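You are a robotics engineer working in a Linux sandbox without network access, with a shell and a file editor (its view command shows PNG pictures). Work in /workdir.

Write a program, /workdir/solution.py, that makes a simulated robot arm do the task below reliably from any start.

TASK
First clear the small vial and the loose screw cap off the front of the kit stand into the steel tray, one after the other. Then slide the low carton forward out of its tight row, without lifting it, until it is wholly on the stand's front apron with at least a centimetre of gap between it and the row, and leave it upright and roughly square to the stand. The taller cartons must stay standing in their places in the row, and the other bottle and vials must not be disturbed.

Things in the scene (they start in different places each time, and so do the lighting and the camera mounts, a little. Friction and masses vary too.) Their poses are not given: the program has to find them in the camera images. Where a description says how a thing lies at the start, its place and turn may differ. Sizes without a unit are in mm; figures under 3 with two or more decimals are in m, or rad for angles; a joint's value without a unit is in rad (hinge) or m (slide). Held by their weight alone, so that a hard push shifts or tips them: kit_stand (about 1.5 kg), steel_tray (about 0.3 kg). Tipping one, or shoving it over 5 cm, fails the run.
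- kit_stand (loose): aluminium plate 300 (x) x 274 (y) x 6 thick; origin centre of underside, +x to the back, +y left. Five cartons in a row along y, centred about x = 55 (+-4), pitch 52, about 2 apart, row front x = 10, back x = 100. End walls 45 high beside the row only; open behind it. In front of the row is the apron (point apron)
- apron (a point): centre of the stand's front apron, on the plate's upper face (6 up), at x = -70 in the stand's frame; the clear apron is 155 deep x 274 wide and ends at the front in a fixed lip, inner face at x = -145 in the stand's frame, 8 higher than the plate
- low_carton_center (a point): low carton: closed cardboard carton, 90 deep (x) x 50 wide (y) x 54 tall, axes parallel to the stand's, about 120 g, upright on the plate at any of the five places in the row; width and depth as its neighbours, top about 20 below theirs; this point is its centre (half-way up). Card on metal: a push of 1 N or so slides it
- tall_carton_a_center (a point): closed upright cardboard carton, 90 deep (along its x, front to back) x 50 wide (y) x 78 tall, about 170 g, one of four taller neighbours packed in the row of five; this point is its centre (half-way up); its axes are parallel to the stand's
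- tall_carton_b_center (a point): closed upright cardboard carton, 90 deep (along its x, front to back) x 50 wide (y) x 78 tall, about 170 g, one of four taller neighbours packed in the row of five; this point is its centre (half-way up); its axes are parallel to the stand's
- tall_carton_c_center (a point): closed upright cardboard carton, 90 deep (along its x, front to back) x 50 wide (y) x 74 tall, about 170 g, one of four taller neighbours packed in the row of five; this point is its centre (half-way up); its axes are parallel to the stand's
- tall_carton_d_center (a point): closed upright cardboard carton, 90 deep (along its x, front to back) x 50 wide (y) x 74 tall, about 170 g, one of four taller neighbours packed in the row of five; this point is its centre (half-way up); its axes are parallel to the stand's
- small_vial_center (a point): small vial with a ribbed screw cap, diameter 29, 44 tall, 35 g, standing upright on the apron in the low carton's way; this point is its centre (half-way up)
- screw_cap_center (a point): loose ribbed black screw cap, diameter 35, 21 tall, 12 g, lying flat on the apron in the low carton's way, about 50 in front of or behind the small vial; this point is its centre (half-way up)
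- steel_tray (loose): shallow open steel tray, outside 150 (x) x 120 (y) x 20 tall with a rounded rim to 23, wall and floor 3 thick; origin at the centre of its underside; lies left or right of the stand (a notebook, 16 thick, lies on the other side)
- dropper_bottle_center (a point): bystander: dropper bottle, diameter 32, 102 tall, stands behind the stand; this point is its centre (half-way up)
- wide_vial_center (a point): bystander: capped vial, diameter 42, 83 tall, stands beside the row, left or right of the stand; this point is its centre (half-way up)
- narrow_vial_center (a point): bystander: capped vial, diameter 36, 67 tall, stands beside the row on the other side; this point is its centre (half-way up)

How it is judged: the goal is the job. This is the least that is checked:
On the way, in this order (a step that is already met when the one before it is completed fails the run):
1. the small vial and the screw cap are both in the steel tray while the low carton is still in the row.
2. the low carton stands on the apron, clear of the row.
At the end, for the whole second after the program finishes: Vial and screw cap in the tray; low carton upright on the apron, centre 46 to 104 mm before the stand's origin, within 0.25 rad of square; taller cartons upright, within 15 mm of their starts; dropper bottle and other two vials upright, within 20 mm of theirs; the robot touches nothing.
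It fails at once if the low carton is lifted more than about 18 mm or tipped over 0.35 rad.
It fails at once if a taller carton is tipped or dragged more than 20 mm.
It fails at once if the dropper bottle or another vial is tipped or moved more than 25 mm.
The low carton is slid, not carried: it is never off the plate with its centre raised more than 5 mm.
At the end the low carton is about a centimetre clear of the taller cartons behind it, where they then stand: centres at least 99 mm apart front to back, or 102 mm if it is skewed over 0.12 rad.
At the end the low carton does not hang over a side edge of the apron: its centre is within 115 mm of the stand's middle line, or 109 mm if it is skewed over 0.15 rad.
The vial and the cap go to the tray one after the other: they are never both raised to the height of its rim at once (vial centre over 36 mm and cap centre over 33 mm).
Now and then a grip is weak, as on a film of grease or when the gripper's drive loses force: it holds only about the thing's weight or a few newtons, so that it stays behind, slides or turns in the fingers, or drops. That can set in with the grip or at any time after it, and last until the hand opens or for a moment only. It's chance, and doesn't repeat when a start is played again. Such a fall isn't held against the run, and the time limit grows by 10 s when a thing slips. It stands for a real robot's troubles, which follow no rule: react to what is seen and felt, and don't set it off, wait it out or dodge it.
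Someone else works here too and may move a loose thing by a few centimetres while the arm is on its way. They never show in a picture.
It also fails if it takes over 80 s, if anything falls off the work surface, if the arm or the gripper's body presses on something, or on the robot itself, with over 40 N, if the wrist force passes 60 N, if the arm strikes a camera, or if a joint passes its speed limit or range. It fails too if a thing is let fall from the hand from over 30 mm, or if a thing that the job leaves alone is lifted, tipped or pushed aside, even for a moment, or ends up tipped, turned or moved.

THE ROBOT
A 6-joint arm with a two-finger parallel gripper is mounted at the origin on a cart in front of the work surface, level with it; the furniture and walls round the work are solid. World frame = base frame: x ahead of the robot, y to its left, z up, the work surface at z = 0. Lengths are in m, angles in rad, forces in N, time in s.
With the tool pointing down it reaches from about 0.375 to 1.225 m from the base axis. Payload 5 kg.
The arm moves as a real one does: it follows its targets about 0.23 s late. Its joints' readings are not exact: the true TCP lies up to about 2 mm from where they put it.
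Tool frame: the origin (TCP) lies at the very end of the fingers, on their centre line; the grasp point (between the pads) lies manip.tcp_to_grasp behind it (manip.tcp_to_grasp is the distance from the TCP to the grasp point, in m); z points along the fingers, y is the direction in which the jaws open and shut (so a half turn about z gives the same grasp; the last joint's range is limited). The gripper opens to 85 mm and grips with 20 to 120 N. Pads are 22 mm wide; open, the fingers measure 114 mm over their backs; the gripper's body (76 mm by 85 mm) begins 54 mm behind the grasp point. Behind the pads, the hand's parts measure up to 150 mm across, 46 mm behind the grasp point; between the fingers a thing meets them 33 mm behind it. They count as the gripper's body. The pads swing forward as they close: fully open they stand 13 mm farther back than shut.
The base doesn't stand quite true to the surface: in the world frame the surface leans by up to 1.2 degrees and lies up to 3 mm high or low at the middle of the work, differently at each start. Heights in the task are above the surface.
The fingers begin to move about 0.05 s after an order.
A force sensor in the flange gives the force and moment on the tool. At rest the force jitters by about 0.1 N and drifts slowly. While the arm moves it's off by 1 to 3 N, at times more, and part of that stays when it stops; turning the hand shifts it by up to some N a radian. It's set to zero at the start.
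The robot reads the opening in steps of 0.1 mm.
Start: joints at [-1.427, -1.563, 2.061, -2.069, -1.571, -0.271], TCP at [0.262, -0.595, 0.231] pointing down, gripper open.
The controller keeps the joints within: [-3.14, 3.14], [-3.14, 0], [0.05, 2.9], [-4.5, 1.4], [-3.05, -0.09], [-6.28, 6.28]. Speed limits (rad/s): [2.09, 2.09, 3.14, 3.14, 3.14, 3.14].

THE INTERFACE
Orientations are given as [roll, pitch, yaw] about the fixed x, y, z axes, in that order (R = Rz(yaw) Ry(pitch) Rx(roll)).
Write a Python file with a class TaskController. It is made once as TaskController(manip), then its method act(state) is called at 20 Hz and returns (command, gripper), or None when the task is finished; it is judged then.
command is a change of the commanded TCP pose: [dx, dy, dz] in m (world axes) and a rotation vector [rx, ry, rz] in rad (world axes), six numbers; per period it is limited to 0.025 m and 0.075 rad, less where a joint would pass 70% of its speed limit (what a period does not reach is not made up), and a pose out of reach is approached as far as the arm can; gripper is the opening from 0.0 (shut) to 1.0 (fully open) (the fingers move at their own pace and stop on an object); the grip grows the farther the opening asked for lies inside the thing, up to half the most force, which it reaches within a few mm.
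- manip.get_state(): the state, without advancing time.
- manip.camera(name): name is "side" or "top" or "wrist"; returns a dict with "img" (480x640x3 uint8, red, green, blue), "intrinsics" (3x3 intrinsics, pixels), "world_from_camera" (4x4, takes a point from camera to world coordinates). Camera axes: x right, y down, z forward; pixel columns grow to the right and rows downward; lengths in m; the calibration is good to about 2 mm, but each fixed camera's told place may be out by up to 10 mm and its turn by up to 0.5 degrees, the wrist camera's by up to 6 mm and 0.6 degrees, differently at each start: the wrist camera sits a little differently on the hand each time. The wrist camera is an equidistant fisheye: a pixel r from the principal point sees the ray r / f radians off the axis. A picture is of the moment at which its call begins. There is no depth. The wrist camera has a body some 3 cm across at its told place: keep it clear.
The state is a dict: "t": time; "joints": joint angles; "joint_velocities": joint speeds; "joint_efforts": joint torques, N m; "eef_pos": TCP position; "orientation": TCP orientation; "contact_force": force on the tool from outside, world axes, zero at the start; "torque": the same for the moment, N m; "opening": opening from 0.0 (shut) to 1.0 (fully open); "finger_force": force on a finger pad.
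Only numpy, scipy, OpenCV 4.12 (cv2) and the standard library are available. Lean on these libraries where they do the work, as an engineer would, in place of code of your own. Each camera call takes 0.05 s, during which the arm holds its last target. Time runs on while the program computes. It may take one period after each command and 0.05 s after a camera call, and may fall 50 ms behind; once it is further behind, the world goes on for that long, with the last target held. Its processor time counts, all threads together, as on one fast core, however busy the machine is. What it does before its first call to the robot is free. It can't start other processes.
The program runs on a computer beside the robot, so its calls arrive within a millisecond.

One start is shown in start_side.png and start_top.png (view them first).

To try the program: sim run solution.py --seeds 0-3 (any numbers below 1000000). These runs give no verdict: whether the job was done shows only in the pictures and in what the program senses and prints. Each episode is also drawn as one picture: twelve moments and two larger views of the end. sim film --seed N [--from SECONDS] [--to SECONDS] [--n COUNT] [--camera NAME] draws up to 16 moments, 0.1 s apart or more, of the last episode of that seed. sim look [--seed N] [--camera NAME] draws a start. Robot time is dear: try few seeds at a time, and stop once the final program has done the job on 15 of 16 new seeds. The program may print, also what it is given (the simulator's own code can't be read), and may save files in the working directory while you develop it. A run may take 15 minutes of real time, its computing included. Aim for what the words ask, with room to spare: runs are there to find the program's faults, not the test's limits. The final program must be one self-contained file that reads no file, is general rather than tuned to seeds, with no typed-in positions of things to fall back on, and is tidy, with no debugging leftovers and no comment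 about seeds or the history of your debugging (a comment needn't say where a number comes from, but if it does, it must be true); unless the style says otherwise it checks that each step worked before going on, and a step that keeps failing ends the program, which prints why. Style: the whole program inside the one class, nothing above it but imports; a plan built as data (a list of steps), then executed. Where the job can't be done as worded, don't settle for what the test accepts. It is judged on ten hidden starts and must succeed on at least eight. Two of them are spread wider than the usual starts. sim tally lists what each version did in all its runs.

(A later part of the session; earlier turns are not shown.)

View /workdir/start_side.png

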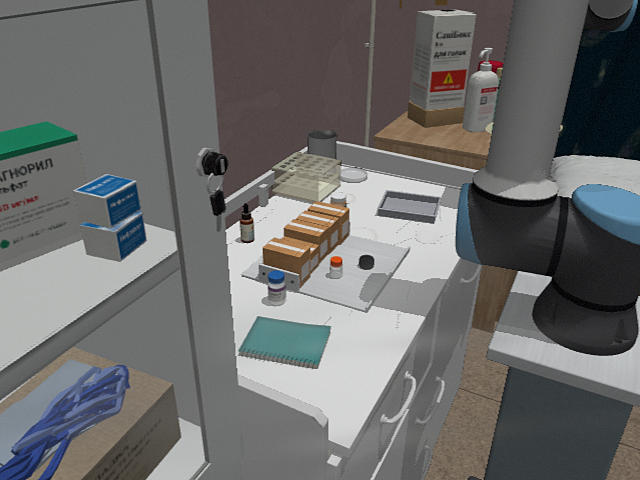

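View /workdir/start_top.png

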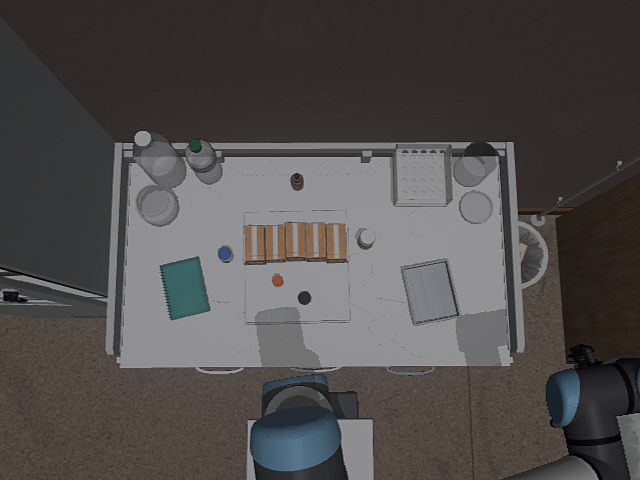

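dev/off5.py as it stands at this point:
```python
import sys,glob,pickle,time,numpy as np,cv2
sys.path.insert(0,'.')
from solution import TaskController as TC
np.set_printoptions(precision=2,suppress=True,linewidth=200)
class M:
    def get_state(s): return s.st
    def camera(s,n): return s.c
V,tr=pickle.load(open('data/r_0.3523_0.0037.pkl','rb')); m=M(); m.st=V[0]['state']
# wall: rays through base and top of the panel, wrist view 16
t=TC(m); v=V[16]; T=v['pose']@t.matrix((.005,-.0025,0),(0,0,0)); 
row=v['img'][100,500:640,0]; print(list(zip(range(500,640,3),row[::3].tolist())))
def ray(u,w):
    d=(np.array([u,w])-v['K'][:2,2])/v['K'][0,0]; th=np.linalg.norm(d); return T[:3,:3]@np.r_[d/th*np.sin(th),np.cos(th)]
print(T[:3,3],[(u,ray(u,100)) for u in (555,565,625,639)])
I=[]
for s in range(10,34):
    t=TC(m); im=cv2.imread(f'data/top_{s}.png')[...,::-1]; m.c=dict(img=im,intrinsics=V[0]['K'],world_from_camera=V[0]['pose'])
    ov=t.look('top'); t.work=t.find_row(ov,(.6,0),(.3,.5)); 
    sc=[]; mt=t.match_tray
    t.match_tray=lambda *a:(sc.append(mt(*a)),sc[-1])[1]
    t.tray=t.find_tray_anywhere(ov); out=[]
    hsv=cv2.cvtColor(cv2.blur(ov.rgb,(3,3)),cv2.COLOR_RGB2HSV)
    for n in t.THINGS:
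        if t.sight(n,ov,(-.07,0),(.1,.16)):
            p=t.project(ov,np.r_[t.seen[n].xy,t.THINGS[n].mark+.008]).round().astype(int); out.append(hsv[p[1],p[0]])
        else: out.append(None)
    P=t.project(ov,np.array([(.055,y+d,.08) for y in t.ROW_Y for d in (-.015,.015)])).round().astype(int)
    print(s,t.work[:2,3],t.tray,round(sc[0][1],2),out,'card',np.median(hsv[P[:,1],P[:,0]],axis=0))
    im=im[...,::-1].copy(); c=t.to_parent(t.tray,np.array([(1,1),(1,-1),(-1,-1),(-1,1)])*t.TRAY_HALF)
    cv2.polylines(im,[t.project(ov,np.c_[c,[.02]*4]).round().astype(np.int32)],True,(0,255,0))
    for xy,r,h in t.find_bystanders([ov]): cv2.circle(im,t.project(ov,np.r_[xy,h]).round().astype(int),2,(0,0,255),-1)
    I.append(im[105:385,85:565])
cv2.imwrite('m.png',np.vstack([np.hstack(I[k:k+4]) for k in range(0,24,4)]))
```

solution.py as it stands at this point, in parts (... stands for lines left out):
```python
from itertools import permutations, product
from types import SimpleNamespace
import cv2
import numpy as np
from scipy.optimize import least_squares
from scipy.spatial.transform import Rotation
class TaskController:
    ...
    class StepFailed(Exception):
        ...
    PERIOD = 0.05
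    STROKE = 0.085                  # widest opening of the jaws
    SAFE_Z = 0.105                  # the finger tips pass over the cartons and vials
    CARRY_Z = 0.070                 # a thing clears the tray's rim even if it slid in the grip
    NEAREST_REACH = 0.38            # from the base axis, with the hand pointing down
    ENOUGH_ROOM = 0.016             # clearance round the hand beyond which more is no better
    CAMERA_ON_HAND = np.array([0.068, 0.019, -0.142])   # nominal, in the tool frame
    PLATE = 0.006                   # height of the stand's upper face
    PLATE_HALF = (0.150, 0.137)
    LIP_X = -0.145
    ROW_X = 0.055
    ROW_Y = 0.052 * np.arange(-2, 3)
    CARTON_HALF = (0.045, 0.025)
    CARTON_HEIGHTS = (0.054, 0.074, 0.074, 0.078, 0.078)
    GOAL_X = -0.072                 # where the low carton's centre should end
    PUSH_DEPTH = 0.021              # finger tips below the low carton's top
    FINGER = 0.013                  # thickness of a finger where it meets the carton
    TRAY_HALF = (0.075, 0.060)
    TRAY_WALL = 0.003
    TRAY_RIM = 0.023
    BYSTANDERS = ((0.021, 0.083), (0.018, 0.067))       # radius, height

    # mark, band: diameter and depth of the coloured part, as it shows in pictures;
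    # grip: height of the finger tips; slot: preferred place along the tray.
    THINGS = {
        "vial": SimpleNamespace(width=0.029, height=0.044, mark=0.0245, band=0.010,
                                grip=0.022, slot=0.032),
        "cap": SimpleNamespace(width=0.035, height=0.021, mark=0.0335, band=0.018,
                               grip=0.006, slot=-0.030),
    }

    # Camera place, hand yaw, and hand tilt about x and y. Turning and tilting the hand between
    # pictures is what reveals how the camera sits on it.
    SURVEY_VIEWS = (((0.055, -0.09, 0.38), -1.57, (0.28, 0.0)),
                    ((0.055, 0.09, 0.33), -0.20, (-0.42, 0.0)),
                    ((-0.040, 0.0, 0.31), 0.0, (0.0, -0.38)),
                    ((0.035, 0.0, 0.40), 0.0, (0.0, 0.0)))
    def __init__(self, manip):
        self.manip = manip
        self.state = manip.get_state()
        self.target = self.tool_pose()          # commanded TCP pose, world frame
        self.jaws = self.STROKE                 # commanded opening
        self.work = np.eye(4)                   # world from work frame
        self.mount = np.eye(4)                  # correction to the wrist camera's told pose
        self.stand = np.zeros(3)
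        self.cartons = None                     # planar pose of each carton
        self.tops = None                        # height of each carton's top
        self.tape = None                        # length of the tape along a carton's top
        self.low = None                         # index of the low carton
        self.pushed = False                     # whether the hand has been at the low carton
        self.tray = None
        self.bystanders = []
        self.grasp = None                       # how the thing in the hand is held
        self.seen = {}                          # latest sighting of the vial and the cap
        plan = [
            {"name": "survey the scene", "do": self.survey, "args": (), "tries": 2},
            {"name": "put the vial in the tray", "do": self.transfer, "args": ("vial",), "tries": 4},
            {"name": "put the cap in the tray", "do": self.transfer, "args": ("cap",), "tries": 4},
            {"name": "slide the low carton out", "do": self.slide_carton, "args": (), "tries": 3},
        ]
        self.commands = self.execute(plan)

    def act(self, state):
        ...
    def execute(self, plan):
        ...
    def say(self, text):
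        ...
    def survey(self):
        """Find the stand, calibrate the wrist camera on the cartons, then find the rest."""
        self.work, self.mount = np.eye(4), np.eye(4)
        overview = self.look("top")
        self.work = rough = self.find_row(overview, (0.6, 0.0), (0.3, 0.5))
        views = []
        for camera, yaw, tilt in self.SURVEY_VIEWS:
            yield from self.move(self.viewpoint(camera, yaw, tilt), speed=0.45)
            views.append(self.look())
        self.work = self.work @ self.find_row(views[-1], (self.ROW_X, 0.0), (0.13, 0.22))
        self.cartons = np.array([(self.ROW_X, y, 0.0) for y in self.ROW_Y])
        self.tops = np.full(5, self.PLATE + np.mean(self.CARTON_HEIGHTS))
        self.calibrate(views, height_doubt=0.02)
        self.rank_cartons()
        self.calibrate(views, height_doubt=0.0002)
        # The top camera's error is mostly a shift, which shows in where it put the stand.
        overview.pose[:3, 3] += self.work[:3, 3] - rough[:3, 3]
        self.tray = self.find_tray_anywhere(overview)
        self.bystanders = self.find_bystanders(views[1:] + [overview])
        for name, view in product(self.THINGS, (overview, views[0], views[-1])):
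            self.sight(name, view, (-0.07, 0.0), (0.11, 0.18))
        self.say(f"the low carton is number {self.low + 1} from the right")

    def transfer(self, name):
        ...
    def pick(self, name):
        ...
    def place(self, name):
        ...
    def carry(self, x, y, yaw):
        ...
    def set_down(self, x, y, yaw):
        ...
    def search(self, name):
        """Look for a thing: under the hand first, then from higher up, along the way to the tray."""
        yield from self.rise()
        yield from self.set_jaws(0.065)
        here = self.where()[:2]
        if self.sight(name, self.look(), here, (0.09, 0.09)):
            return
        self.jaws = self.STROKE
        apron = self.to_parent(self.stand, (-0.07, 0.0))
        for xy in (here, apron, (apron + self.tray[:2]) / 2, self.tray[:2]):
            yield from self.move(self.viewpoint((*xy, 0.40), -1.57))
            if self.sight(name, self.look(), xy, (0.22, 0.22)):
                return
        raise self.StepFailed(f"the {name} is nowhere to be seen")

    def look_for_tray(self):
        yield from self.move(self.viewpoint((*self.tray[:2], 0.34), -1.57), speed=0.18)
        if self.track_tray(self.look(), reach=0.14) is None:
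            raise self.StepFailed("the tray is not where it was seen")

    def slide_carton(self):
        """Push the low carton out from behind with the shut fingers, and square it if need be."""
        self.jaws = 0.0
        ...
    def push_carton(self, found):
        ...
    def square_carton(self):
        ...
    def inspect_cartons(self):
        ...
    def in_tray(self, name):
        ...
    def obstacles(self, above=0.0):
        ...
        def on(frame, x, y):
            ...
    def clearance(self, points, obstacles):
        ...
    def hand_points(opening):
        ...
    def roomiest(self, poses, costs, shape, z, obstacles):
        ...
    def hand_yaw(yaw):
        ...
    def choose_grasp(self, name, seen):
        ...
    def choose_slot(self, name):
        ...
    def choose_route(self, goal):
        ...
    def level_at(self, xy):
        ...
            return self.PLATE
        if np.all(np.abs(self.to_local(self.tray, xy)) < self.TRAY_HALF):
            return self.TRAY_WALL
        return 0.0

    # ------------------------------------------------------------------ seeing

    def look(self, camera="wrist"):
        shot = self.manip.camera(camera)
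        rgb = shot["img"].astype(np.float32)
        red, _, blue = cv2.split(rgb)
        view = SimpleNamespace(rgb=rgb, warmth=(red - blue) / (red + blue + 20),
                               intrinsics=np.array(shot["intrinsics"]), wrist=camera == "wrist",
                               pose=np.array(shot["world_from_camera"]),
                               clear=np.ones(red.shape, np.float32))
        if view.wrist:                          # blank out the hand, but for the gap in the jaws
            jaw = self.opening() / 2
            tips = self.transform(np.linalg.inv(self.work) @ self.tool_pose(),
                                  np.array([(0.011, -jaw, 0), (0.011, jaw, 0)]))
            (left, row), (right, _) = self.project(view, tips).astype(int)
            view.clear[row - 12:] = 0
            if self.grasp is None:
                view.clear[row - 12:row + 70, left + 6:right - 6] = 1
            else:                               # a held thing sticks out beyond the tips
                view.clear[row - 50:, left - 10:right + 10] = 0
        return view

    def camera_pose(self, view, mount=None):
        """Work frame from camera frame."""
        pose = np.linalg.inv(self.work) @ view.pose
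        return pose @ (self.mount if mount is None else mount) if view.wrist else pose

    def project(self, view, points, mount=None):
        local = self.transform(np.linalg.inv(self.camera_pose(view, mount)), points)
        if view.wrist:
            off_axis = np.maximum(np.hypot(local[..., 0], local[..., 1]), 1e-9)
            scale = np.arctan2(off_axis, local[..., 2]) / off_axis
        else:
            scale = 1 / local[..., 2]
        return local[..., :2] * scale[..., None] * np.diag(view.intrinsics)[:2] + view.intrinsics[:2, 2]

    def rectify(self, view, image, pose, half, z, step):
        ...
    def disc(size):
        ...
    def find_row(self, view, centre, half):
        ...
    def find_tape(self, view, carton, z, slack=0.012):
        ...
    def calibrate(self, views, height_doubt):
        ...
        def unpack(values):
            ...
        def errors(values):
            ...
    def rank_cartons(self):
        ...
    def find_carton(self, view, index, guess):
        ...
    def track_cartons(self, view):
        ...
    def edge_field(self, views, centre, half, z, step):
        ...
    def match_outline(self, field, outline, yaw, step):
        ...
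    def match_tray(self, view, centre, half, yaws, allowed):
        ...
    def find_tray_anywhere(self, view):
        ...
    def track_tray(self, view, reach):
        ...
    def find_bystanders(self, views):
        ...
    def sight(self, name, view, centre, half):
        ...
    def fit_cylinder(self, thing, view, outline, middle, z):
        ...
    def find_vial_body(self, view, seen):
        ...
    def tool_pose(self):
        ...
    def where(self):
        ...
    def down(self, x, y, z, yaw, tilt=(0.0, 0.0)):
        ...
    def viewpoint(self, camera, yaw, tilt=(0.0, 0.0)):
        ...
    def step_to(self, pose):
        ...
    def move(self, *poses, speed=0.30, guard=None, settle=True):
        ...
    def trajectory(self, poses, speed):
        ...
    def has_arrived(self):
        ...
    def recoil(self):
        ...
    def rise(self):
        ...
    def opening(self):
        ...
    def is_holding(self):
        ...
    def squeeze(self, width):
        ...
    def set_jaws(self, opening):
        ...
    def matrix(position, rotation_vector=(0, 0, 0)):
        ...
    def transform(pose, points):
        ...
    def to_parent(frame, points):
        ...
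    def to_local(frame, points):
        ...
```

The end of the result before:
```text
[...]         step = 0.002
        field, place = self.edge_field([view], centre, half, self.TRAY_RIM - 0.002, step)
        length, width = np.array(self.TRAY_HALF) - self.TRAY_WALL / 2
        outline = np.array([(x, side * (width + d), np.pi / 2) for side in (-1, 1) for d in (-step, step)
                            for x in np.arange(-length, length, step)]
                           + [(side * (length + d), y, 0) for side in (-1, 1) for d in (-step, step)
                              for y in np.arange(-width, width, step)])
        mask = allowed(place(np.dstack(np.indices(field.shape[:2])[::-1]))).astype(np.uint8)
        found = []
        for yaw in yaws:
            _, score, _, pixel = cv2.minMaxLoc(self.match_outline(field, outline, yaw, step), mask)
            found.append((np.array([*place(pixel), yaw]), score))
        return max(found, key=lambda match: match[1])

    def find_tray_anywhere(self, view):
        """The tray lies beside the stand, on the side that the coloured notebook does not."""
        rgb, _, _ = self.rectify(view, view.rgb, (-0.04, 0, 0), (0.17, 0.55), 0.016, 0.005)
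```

```bash
cd /workdir; (sed -n 1,9p dev/edit1.py; cat <<'E'
rep("self.viewpoint((*xy, 0.40), -1.57)","self.viewpoint((*xy, 0.40), 0.0)")
rep("self.viewpoint((*self.tray[:2], 0.34), -1.57)","self.viewpoint((*self.tray[:2], 0.34), 0.0)")
rep("for xy in (here, apron, (apron + self.tray[:2]) / 2, self.tray[:2]):\n            yield from self.move(self.viewpoint((*xy, 0.40), 0.0))\n            if self.sight(name, self.look(), xy, (0.22, 0.22)):",
    "for xy in (here, apron, (apron + self.tray[:2]) / 2, self.tray[:2]):\n            yield from self.move(self.viewpoint((*xy, 0.42), 0.0))\n            if self.sight(name, self.look(), xy, (0.20, 0.26)):")
rep("grip=0.022,","grip=0.024,")
rep("        self.jaws = self.STROKE                 # commanded","        self.home = self.target                 # from here the arm hides nothing from above\n        self.jaws = self.STROKE                 # commanded")
rep('''        self.work, self.mount = np.eye(4), np.eye(4)
''','''        self.work, self.mount = np.eye(4), np.eye(4)
        yield from self.move(self.home)
''')
rep('''    def look(self, camera="wrist"):
''','''    def look(self, camera="wrist"):
        """Take a picture. Its warmth, red against blue, tells card from tape in light and shade."""
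''')
rep('''    def project(self, view, points, mount=None):
''','''    def project(self, view, points, mount=None):
        """Pixels of work-frame points; the wrist camera is an equidistant fisheye."""
''')
rep('''    def look_for_tray(self):
''','''    def look_for_tray(self):
        """Measure the tray from high enough to see all of it."""
''')
open('solution.py','w').write(s)
E
) > dev/edit6.py; python3 dev/edit6.py; sed -i 's/for xy,r,h in t.find_bystanders(\[ov\]): .*/pass/; s/t.THINGS\[n\].mark+.008/t.THINGS[n].height/; /^# wall/,/^print(T\[/d' dev/off5.py; python3 dev/off5.py | cut -c1-48 | column -c 200; sim run solution.py --seeds 100-103
```

```text
seed 100: ran (46.83 s, 1.38 s of it while the program computed)
  peaks (forces smoothed over 0.04 s; joint_speed as a share of its limit): {'wrist_N': 10.98, 'joint_speed': 0.51}
  printed:
    [  7.0 s] the low carton is number 1 from the right
    [  7.0 s] done: survey the scene
    [ 21.1 s] done: put the vial in the tray
    [ 34.9 s] done: put the cap in the tray
    [ 45.5 s] the low carton is at x -72 mm, y -103 mm, skew -0.01 rad, 35 mm clear of its neighbours, which moved 0 mm
    [ 45.5 s] done: slide the low carton out
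seed 101: ran (47.26 s, 1.46 s of it while the program computed)
  peaks (forces smoothed over 0.04 s; joint_speed as a share of its limit): {'wrist_N': 10.59, 'joint_speed': 0.48}
  printed:
    [  7.2 s] the low carton is number 3 from the right
    [  7.2 s] done: survey the scene
    [ 21.5 s] done: put the vial in the tray
    [ 35.3 s] done: put the cap in the tray
    [ 45.9 s] the low carton is at x -72 mm, y -0 mm, skew 0.00 rad, 36 mm clear of its neighbours, which moved 1 mm
    [ 45.9 s] done: slide the low carton out
seed 102: ran (48.18 s, 1.43 s of it while the program computed)
  peaks (forces smoothed over 0.04 s; joint_speed as a share of its limit): {'wrist_N': 11.59, 'joint_speed': 0.48}; upsets: ['steel_tray was moved 26 mm at 13.8 s']
  printed:
    [  7.0 s] the low carton is number 5 from the right
    [  7.0 s] done: survey the scene
    [ 15.4 s] the tray is 22 mm from where it was expected
    [ 22.0 s] done: put the vial in the tray
    [ 35.9 s] done: put the cap in the tray
    [ 46.8 s] the low carton is at x -72 mm, y 104 mm, skew -0.00 rad, 37 mm clear of its neighbours, which moved 1 mm
    [ 46.8 s] done: slide the low carton out
seed 103: ran (46.84 s, 1.34 s of it while the program computed)
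  peaks (forces smoothed over 0.04 s; joint_speed as a share of its limit): {'wrist_N': 14.64, 'joint_speed': 0.44}; upsets: ['steel_tray was moved 18 mm at 14.5 s']
  printed:
    [  7.1 s] the low carton is number 4 from the right
    [  7.1 s] done: survey the scene
    [ 22.0 s] done: put the vial in the tray
    [ 35.2 s] done: put the cap in the tray
    [ 45.5 s] the low carton is at x -73 mm, y 52 mm, skew -0.00 rad, 34 mm clear of its neighbours, which moved 1 mm
    [ 45.5 s] done: slide the low carton out
seed 100 drawn, picture: /workdir/pics/film_30_100.png
seed 101 drawn, picture: /workdir/pics/film_30_101.png
seed 102 drawn, picture: /workdir/pics/film_30_102.png
seed 103 drawn, picture: /workdir/pics/film_30_103.png
4 run
bash: column: command not found
```

```bash
cd /workdir; python3 dev/off5.py | cut -c1-45 | paste - - -; sim run solution.py --seeds 104-109
```

```text
10 [0.53 0.04] [-0.21  0.33  0.07] 0.6 [array	11 [ 0.49 -0.06] [-0.09  0.31  0.35] 0.55 [ar	12 [0.53 0.03] [-0.08 -0.34 -0.07] 0.61 [arra
13 [ 0.52 -0.1 ] [-0.02  0.39  0.28] 0.53 [ar	14 [0.51 0.03] [0.03 0.31 0.07] 0.54 [array([	15 [0.54 0.13] [-0.1   0.23 -0.07] 0.56 [arra
16 [0.55 0.04] [-0.07 -0.38  0.28] 0.61 [arra	17 [ 0.54 -0.  ] [-0.15  0.39  0.07] 0.66 [ar	18 [0.5 0. ] [-0.1   0.34 -0.07] 0.64 [array(
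19 [0.53 0.08] [ 0.03 -0.34  0.35] 0.56 [arra	20 [ 0.54 -0.02] [-0.11 -0.32  0.14] 0.56 [ar	21 [0.49 0.09] [ 0.02 -0.43  0.14] 0.63 [arra
22 [ 0.51 -0.06] [-0.12 -0.31 -0.21] 0.56 [ar	23 [0.51 0.08] [-0.11  0.32  0.07] 0.62 [arra	24 [ 0.48 -0.13] [-0.02  0.48 -0.21] 0.6 [arr
25 [0.53 0.02] [-0.03 -0.33 -0.14] 0.6 [array	26 [0.52 0.06] [-0.1   0.3  -0.07] 0.67 [arra	27 [0.56 0.04] [-0.08  0.32  0.  ] 0.61 [arra
28 [0.52 0.13] [-0.05 -0.43  0.35] 0.57 [arra	29 [0.51 0.03] [ 0.03 -0.38 -0.14] 0.62 [arra	30 [ 0.53 -0.06] [-0.1   0.42  0.21] 0.56 [ar
31 [0.54 0.01] [-0.1   0.38  0.07] 0.69 [arra	32 [0.49 0.01] [-0.1   0.26  0.14] 0.52 [arra	33 [0.49 0.07] [-0.16  0.26  0.21] 0.54 [arra
seed 104: ran (58.93 s, 1.43 s of it while the program computed)
  peaks (forces smoothed over 0.04 s; joint_speed as a share of its limit): {'wrist_N': 11.64, 'joint_speed': 0.45}
  printed:
    [  7.0 s] the low carton is number 5 from the right
    [  7.0 s] done: survey the scene
    [ 13.0 s] could not put the vial in the tray: it slipped out of the fingers
    [ 26.7 s] done: put the vial in the tray
    [ 32.6 s] could not put the cap in the tray: it slipped out of the fingers
    [ 46.5 s] done: put the cap in the tray
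    [ 57.6 s] the low carton is at x -73 mm, y 104 mm, skew -0.00 rad, 35 mm clear of its neighbours, which moved 1 mm
    [ 57.6 s] done: slide the low carton out
seed 105: ran (46.09 s, 1.44 s of it while the program computed)
  peaks (forces smoothed over 0.04 s; joint_speed as a share of its limit): {'wrist_N': 10.16, 'joint_speed': 0.52}; upsets: ['steel_tray was moved 29 mm at 13.7 s']
  printed:
    [  7.3 s] the low carton is number 3 from the right
    [  7.3 s] done: survey the scene
    [ 15.2 s] the tray is 31 mm from where it was expected
    [ 21.8 s] done: put the vial in the tray
    [ 34.4 s] done: put the cap in the tray
    [ 44.7 s] the low carton is at x -73 mm, y -1 mm, skew 0.00 rad, 34 mm clear of its neighbours, which moved 1 mm
    [ 44.7 s] done: slide the low carton out
seed 106: ran (45.73 s, 1.38 s of it while the program computed)
  peaks (forces smoothed over 0.04 s; joint_speed as a share of its limit): {'wrist_N': 12.42, 'joint_speed': 0.45}
  printed:
    [  7.0 s] the low carton is number 5 from the right
    [  7.0 s] done: survey the scene
    [ 21.0 s] done: put the vial in the tray
    [ 33.8 s] done: put the cap in the tray
    [ 44.4 s] the low carton is at x -72 mm, y 104 mm, skew -0.00 rad, 37 mm clear of its neighbours, which moved 1 mm
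    [ 44.4 s] done: slide the low carton out
seed 107: ran (48.55 s, 1.35 s of it while the program computed)
  peaks (forces smoothed over 0.04 s; joint_speed as a share of its limit): {'wrist_N': 11.76, 'joint_speed': 0.53}
  printed:
    [  6.8 s] the low carton is number 1 from the right
    [  6.8 s] done: survey the scene
    [ 22.0 s] done: put the vial in the tray
    [ 36.4 s] done: put the cap in the tray
    [ 47.2 s] the low carton is at x -72 mm, y -104 mm, skew 0.00 rad, 34 mm clear of its neighbours, which moved 1 mm
    [ 47.2 s] done: slide the low carton out
seed 108: ran (50.0 s, 1.5 s of it while the program computed)
  peaks (forces smoothed over 0.04 s; joint_speed as a share of its limit): {'wrist_N': 17.16, 'joint_speed': 0.45}; upsets: ['steel_tray was moved 27 mm at 1.1 s']
  printed:
    [  7.0 s] the low carton is number 5 from the right
    [  7.0 s] done: survey the scene
    [ 16.2 s] the tray is 37 mm from where it was expected
    [ 23.1 s] done: put the vial in the tray
    [ 37.5 s] done: put the cap in the tray
    [ 48.6 s] the low carton is at x -72 mm, y 105 mm, skew -0.01 rad, 36 mm clear of its neighbours, which moved 1 mm
    [ 48.6 s] done: slide the low carton out
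seed 109: ran (48.05 s, 1.3 s of it while the program computed)
  peaks (forces smoothed over 0.04 s; joint_speed as a share of its limit): {'wrist_N': 14.04, 'joint_speed': 0.47}
  printed:
    [  7.2 s] the low carton is number 5 from the right
    [  7.2 s] done: survey the scene
    [ 21.9 s] done: put the vial in the tray
    [ 35.8 s] done: put the cap in the tray
    [ 46.7 s] the low carton is at x -73 mm, y 104 mm, skew -0.01 rad, 39 mm clear of its neighbours, which moved 2 mm
    [ 46.7 s] done: slide the low carton out
seed 104 drawn, picture: /workdir/pics/film_36_104.png
seed 105 drawn, picture: /workdir/pics/film_36_105.png
seed 106 drawn, picture: /workdir/pics/film_36_106.png
seed 107 drawn, picture: /workdir/pics/film_36_107.png
seed 108 drawn, picture: /workdir/pics/film_36_108.png
seed 109 drawn, picture: /workdir/pics/film_36_109.png
6 run
```

```bash
cd /workdir; sim run solution.py --seeds 110-115
```

```text
seed 110: ran (47.12 s, 1.42 s of it while the program computed)
  peaks (forces smoothed over 0.04 s; joint_speed as a share of its limit): {'wrist_N': 11.91, 'joint_speed': 0.53}
  printed:
    [  7.1 s] the low carton is number 5 from the right
    [  7.1 s] done: survey the scene
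    [ 21.1 s] done: put the vial in the tray
    [ 34.7 s] done: put the cap in the tray
    [ 45.8 s] the low carton is at x -73 mm, y 104 mm, skew -0.00 rad, 37 mm clear of its neighbours, which moved 1 mm
    [ 45.8 s] done: slide the low carton out
seed 111: ran (47.25 s, 1.35 s of it while the program computed)
  peaks (forces smoothed over 0.04 s; joint_speed as a share of its limit): {'wrist_N': 9.88, 'joint_speed': 0.46}
  printed:
    [  7.0 s] the low carton is number 4 from the right
    [  7.0 s] done: survey the scene
    [ 21.7 s] done: put the vial in the tray
    [ 35.0 s] done: put the cap in the tray
    [ 45.9 s] the low carton is at x -72 mm, y 51 mm, skew 0.01 rad, 39 mm clear of its neighbours, which moved 1 mm
    [ 45.9 s] done: slide the low carton out
seed 112: ran (47.17 s, 1.32 s of it while the program computed)
  peaks (forces smoothed over 0.04 s; joint_speed as a share of its limit): {'wrist_N': 11.92, 'joint_speed': 0.5}
  printed:
    [  7.1 s] the low carton is number 4 from the right
    [  7.1 s] done: survey the scene
    [ 21.6 s] done: put the vial in the tray
    [ 34.9 s] done: put the cap in the tray
    [ 45.8 s] the low carton is at x -73 mm, y 52 mm, skew 0.00 rad, 35 mm clear of its neighbours, which moved 1 mm
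    [ 45.8 s] done: slide the low carton out
seed 113: ran (45.61 s, 1.36 s of it while the program computed)
  peaks (forces smoothed over 0.04 s; joint_speed as a share of its limit): {'wrist_N': 10.9, 'joint_speed': 0.52}
  printed:
    [  7.0 s] the low carton is number 2 from the right
    [  7.0 s] done: survey the scene
    [ 20.7 s] done: put the vial in the tray
    [ 33.6 s] done: put the cap in the tray
    [ 44.3 s] the low carton is at x -72 mm, y -52 mm, skew -0.00 rad, 33 mm clear of its neighbours, which moved 1 mm
    [ 44.3 s] done: slide the low carton out
seed 114: ran (47.42 s, 1.42 s of it while the program computed)
  peaks (forces smoothed over 0.04 s; joint_speed as a share of its limit): {'wrist_N': 10.75, 'joint_speed': 0.48}
  printed:
    [  7.0 s] the low carton is number 5 from the right
    [  7.0 s] done: survey the scene
    [ 21.1 s] done: put the vial in the tray
    [ 35.0 s] done: put the cap in the tray
    [ 46.1 s] the low carton is at x -72 mm, y 104 mm, skew -0.00 rad, 37 mm clear of its neighbours, which moved 1 mm
    [ 46.1 s] done: slide the low carton out
seed 115: ran (47.05 s, 1.35 s of it while the program computed)
  peaks (forces smoothed over 0.04 s; joint_speed as a share of its limit): {'wrist_N': 11.04, 'joint_speed': 0.45}
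  printed:
    [  7.0 s] the low carton is number 2 from the right
    [  7.0 s] done: survey the scene
    [ 21.9 s] done: put the vial in the tray
    [ 35.0 s] done: put the cap in the tray
    [ 45.7 s] the low carton is at x -72 mm, y -52 mm, skew -0.01 rad, 34 mm clear of its neighbours, which moved 1 mm
    [ 45.7 s] done: slide the low carton out
seed 110 drawn, picture: /workdir/pics/film_42_110.png
seed 111 drawn, picture: /workdir/pics/film_42_111.png
seed 112 drawn, picture: /workdir/pics/film_42_112.png
seed 113 drawn, picture: /workdir/pics/film_42_113.png
seed 114 drawn, picture: /workdir/pics/film_42_114.png
seed 115 drawn, picture: /workdir/pics/film_42_115.png
6 run
```

```bash
cd /workdir; for s in $(seq 100 115); do f=$(sim look --seed $s --camera top | awk '{print $2}'); cp $f data/top_$s.png; done; python3 - <<'E'
import cv2,glob,numpy as np
R=[]
for s in range(100,116):
    f=cv2.imread(glob.glob(f'pics/film_*_{s}.png')[0]); w=f[675:,:600]; t=f[675:,600:]
    a=cv2.resize(cv2.imread(f'data/top_{s}.png'),(600,450),interpolation=cv2.INTER_AREA)
    w=cv2.resize(w[:310,60:540],(310,200)); c=lambda i:cv2.resize(i[105:355,95:500],(324,200),interpolation=cv2.INTER_AREA)
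    r=np.hstack([c(a),c(t),w]); cv2.putText(r,str(s),(3,18),0,.6,(0,255,255),2); R.append(r)
cv2.imwrite('m.png',np.vstack([np.hstack(R[k:k+2]) for k in range(0,16,2)]))
E
sim tally solution.py; head -12 solution.py; wc -l solution.py
```

View /workdir/m.png

```text
versions 1-1: 1 runs
version 2, dev/p1.py: 4 runs, on seeds 1-4; peak wrist force 2 N, highest fall 0 mm, largest shift of a thing to be left alone 0 mm
version 3, dev/run.py: 2 runs, on seeds 1-2; peak wrist force 58 N, highest fall 0 mm, largest shift of a thing to be left alone 0 mm
version 4, dev/run.py: 2 runs, on seeds 1,4; peak wrist force 0 N, highest fall 0 mm, largest shift of a thing to be left alone 0 mm
version 5, dev/run.py: 2 runs, on seeds 1,4; peak wrist force 62 N, highest fall 0 mm, largest shift of a thing to be left alone 1 mm
version 6, dev/run.py: 9 runs, on seeds 1-2,4,11,15,20,23-25; peak wrist force 14 N, highest fall 1 mm, largest shift of a thing to be left alone 0 mm
version 7, dev/run.py: 1 runs, on seeds 3; peak wrist force 9 N, highest fall 55 mm, largest shift of a thing to be left alone 0 mm
version 8, dev/run.py: 1 runs, on seeds 12; peak wrist force 8 N, highest fall 46 mm, largest shift of a thing to be left alone 0 mm
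version 9, dev/run.py: 1 runs, on seeds 3; peak wrist force 18 N, highest fall 32 mm, largest shift of a thing to be left alone 0 mm
version 10, dev/run.py: 1 runs, on seeds 12; peak wrist force 37 N, highest fall 28 mm, largest shift of a thing to be left alone 0 mm
version 11, dev/run.py: 1 runs, on seeds 1; peak wrist force 11 N, highest fall 20 mm, largest shift of a thing to be left alone 9 mm
version 12, dev/run.py: 1 runs, on seeds 5; peak wrist force 13 N, highest fall 0 mm, largest shift of a thing to be left alone 17 mm
version 13, solution.py as it stands: 16 runs, on seeds 100-115; peak wrist force 17 N, highest fall 1 mm, largest shift of a thing to be left alone 0 mm
from itertools import permutations, product
from types import SimpleNamespace

import cv2
import numpy as np
from scipy.optimize import least_squares
from scipy.spatial.transform import Rotation


class TaskController:
    """Clears the vial and the cap into the tray, then pushes the low carton out of its row.

928 solution.py
```

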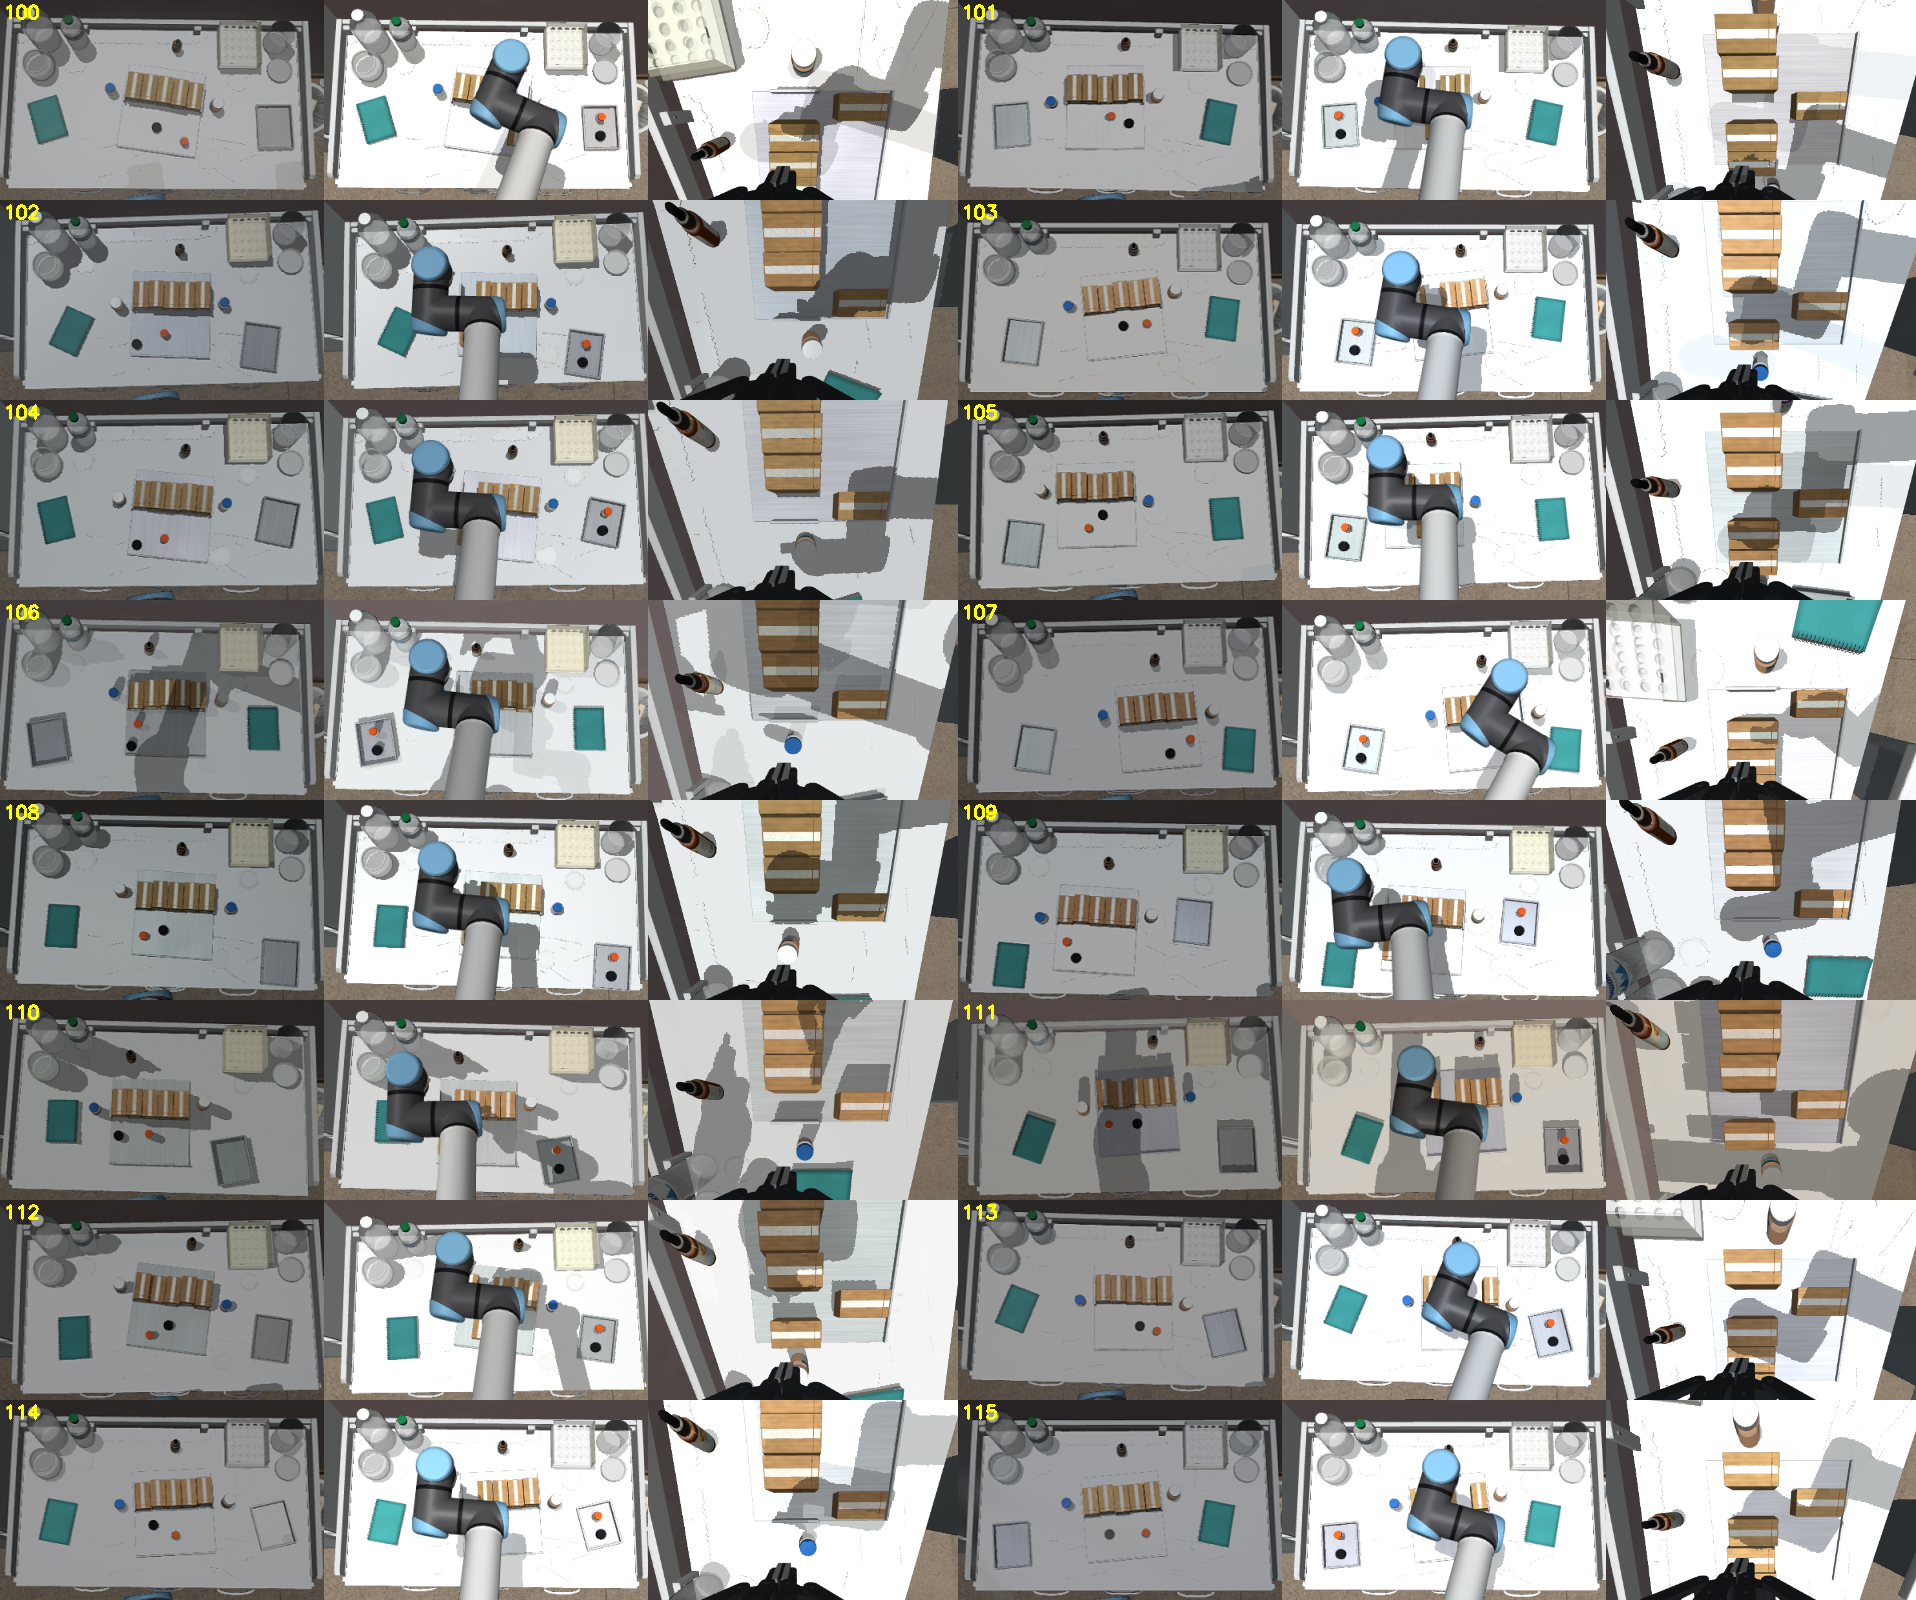

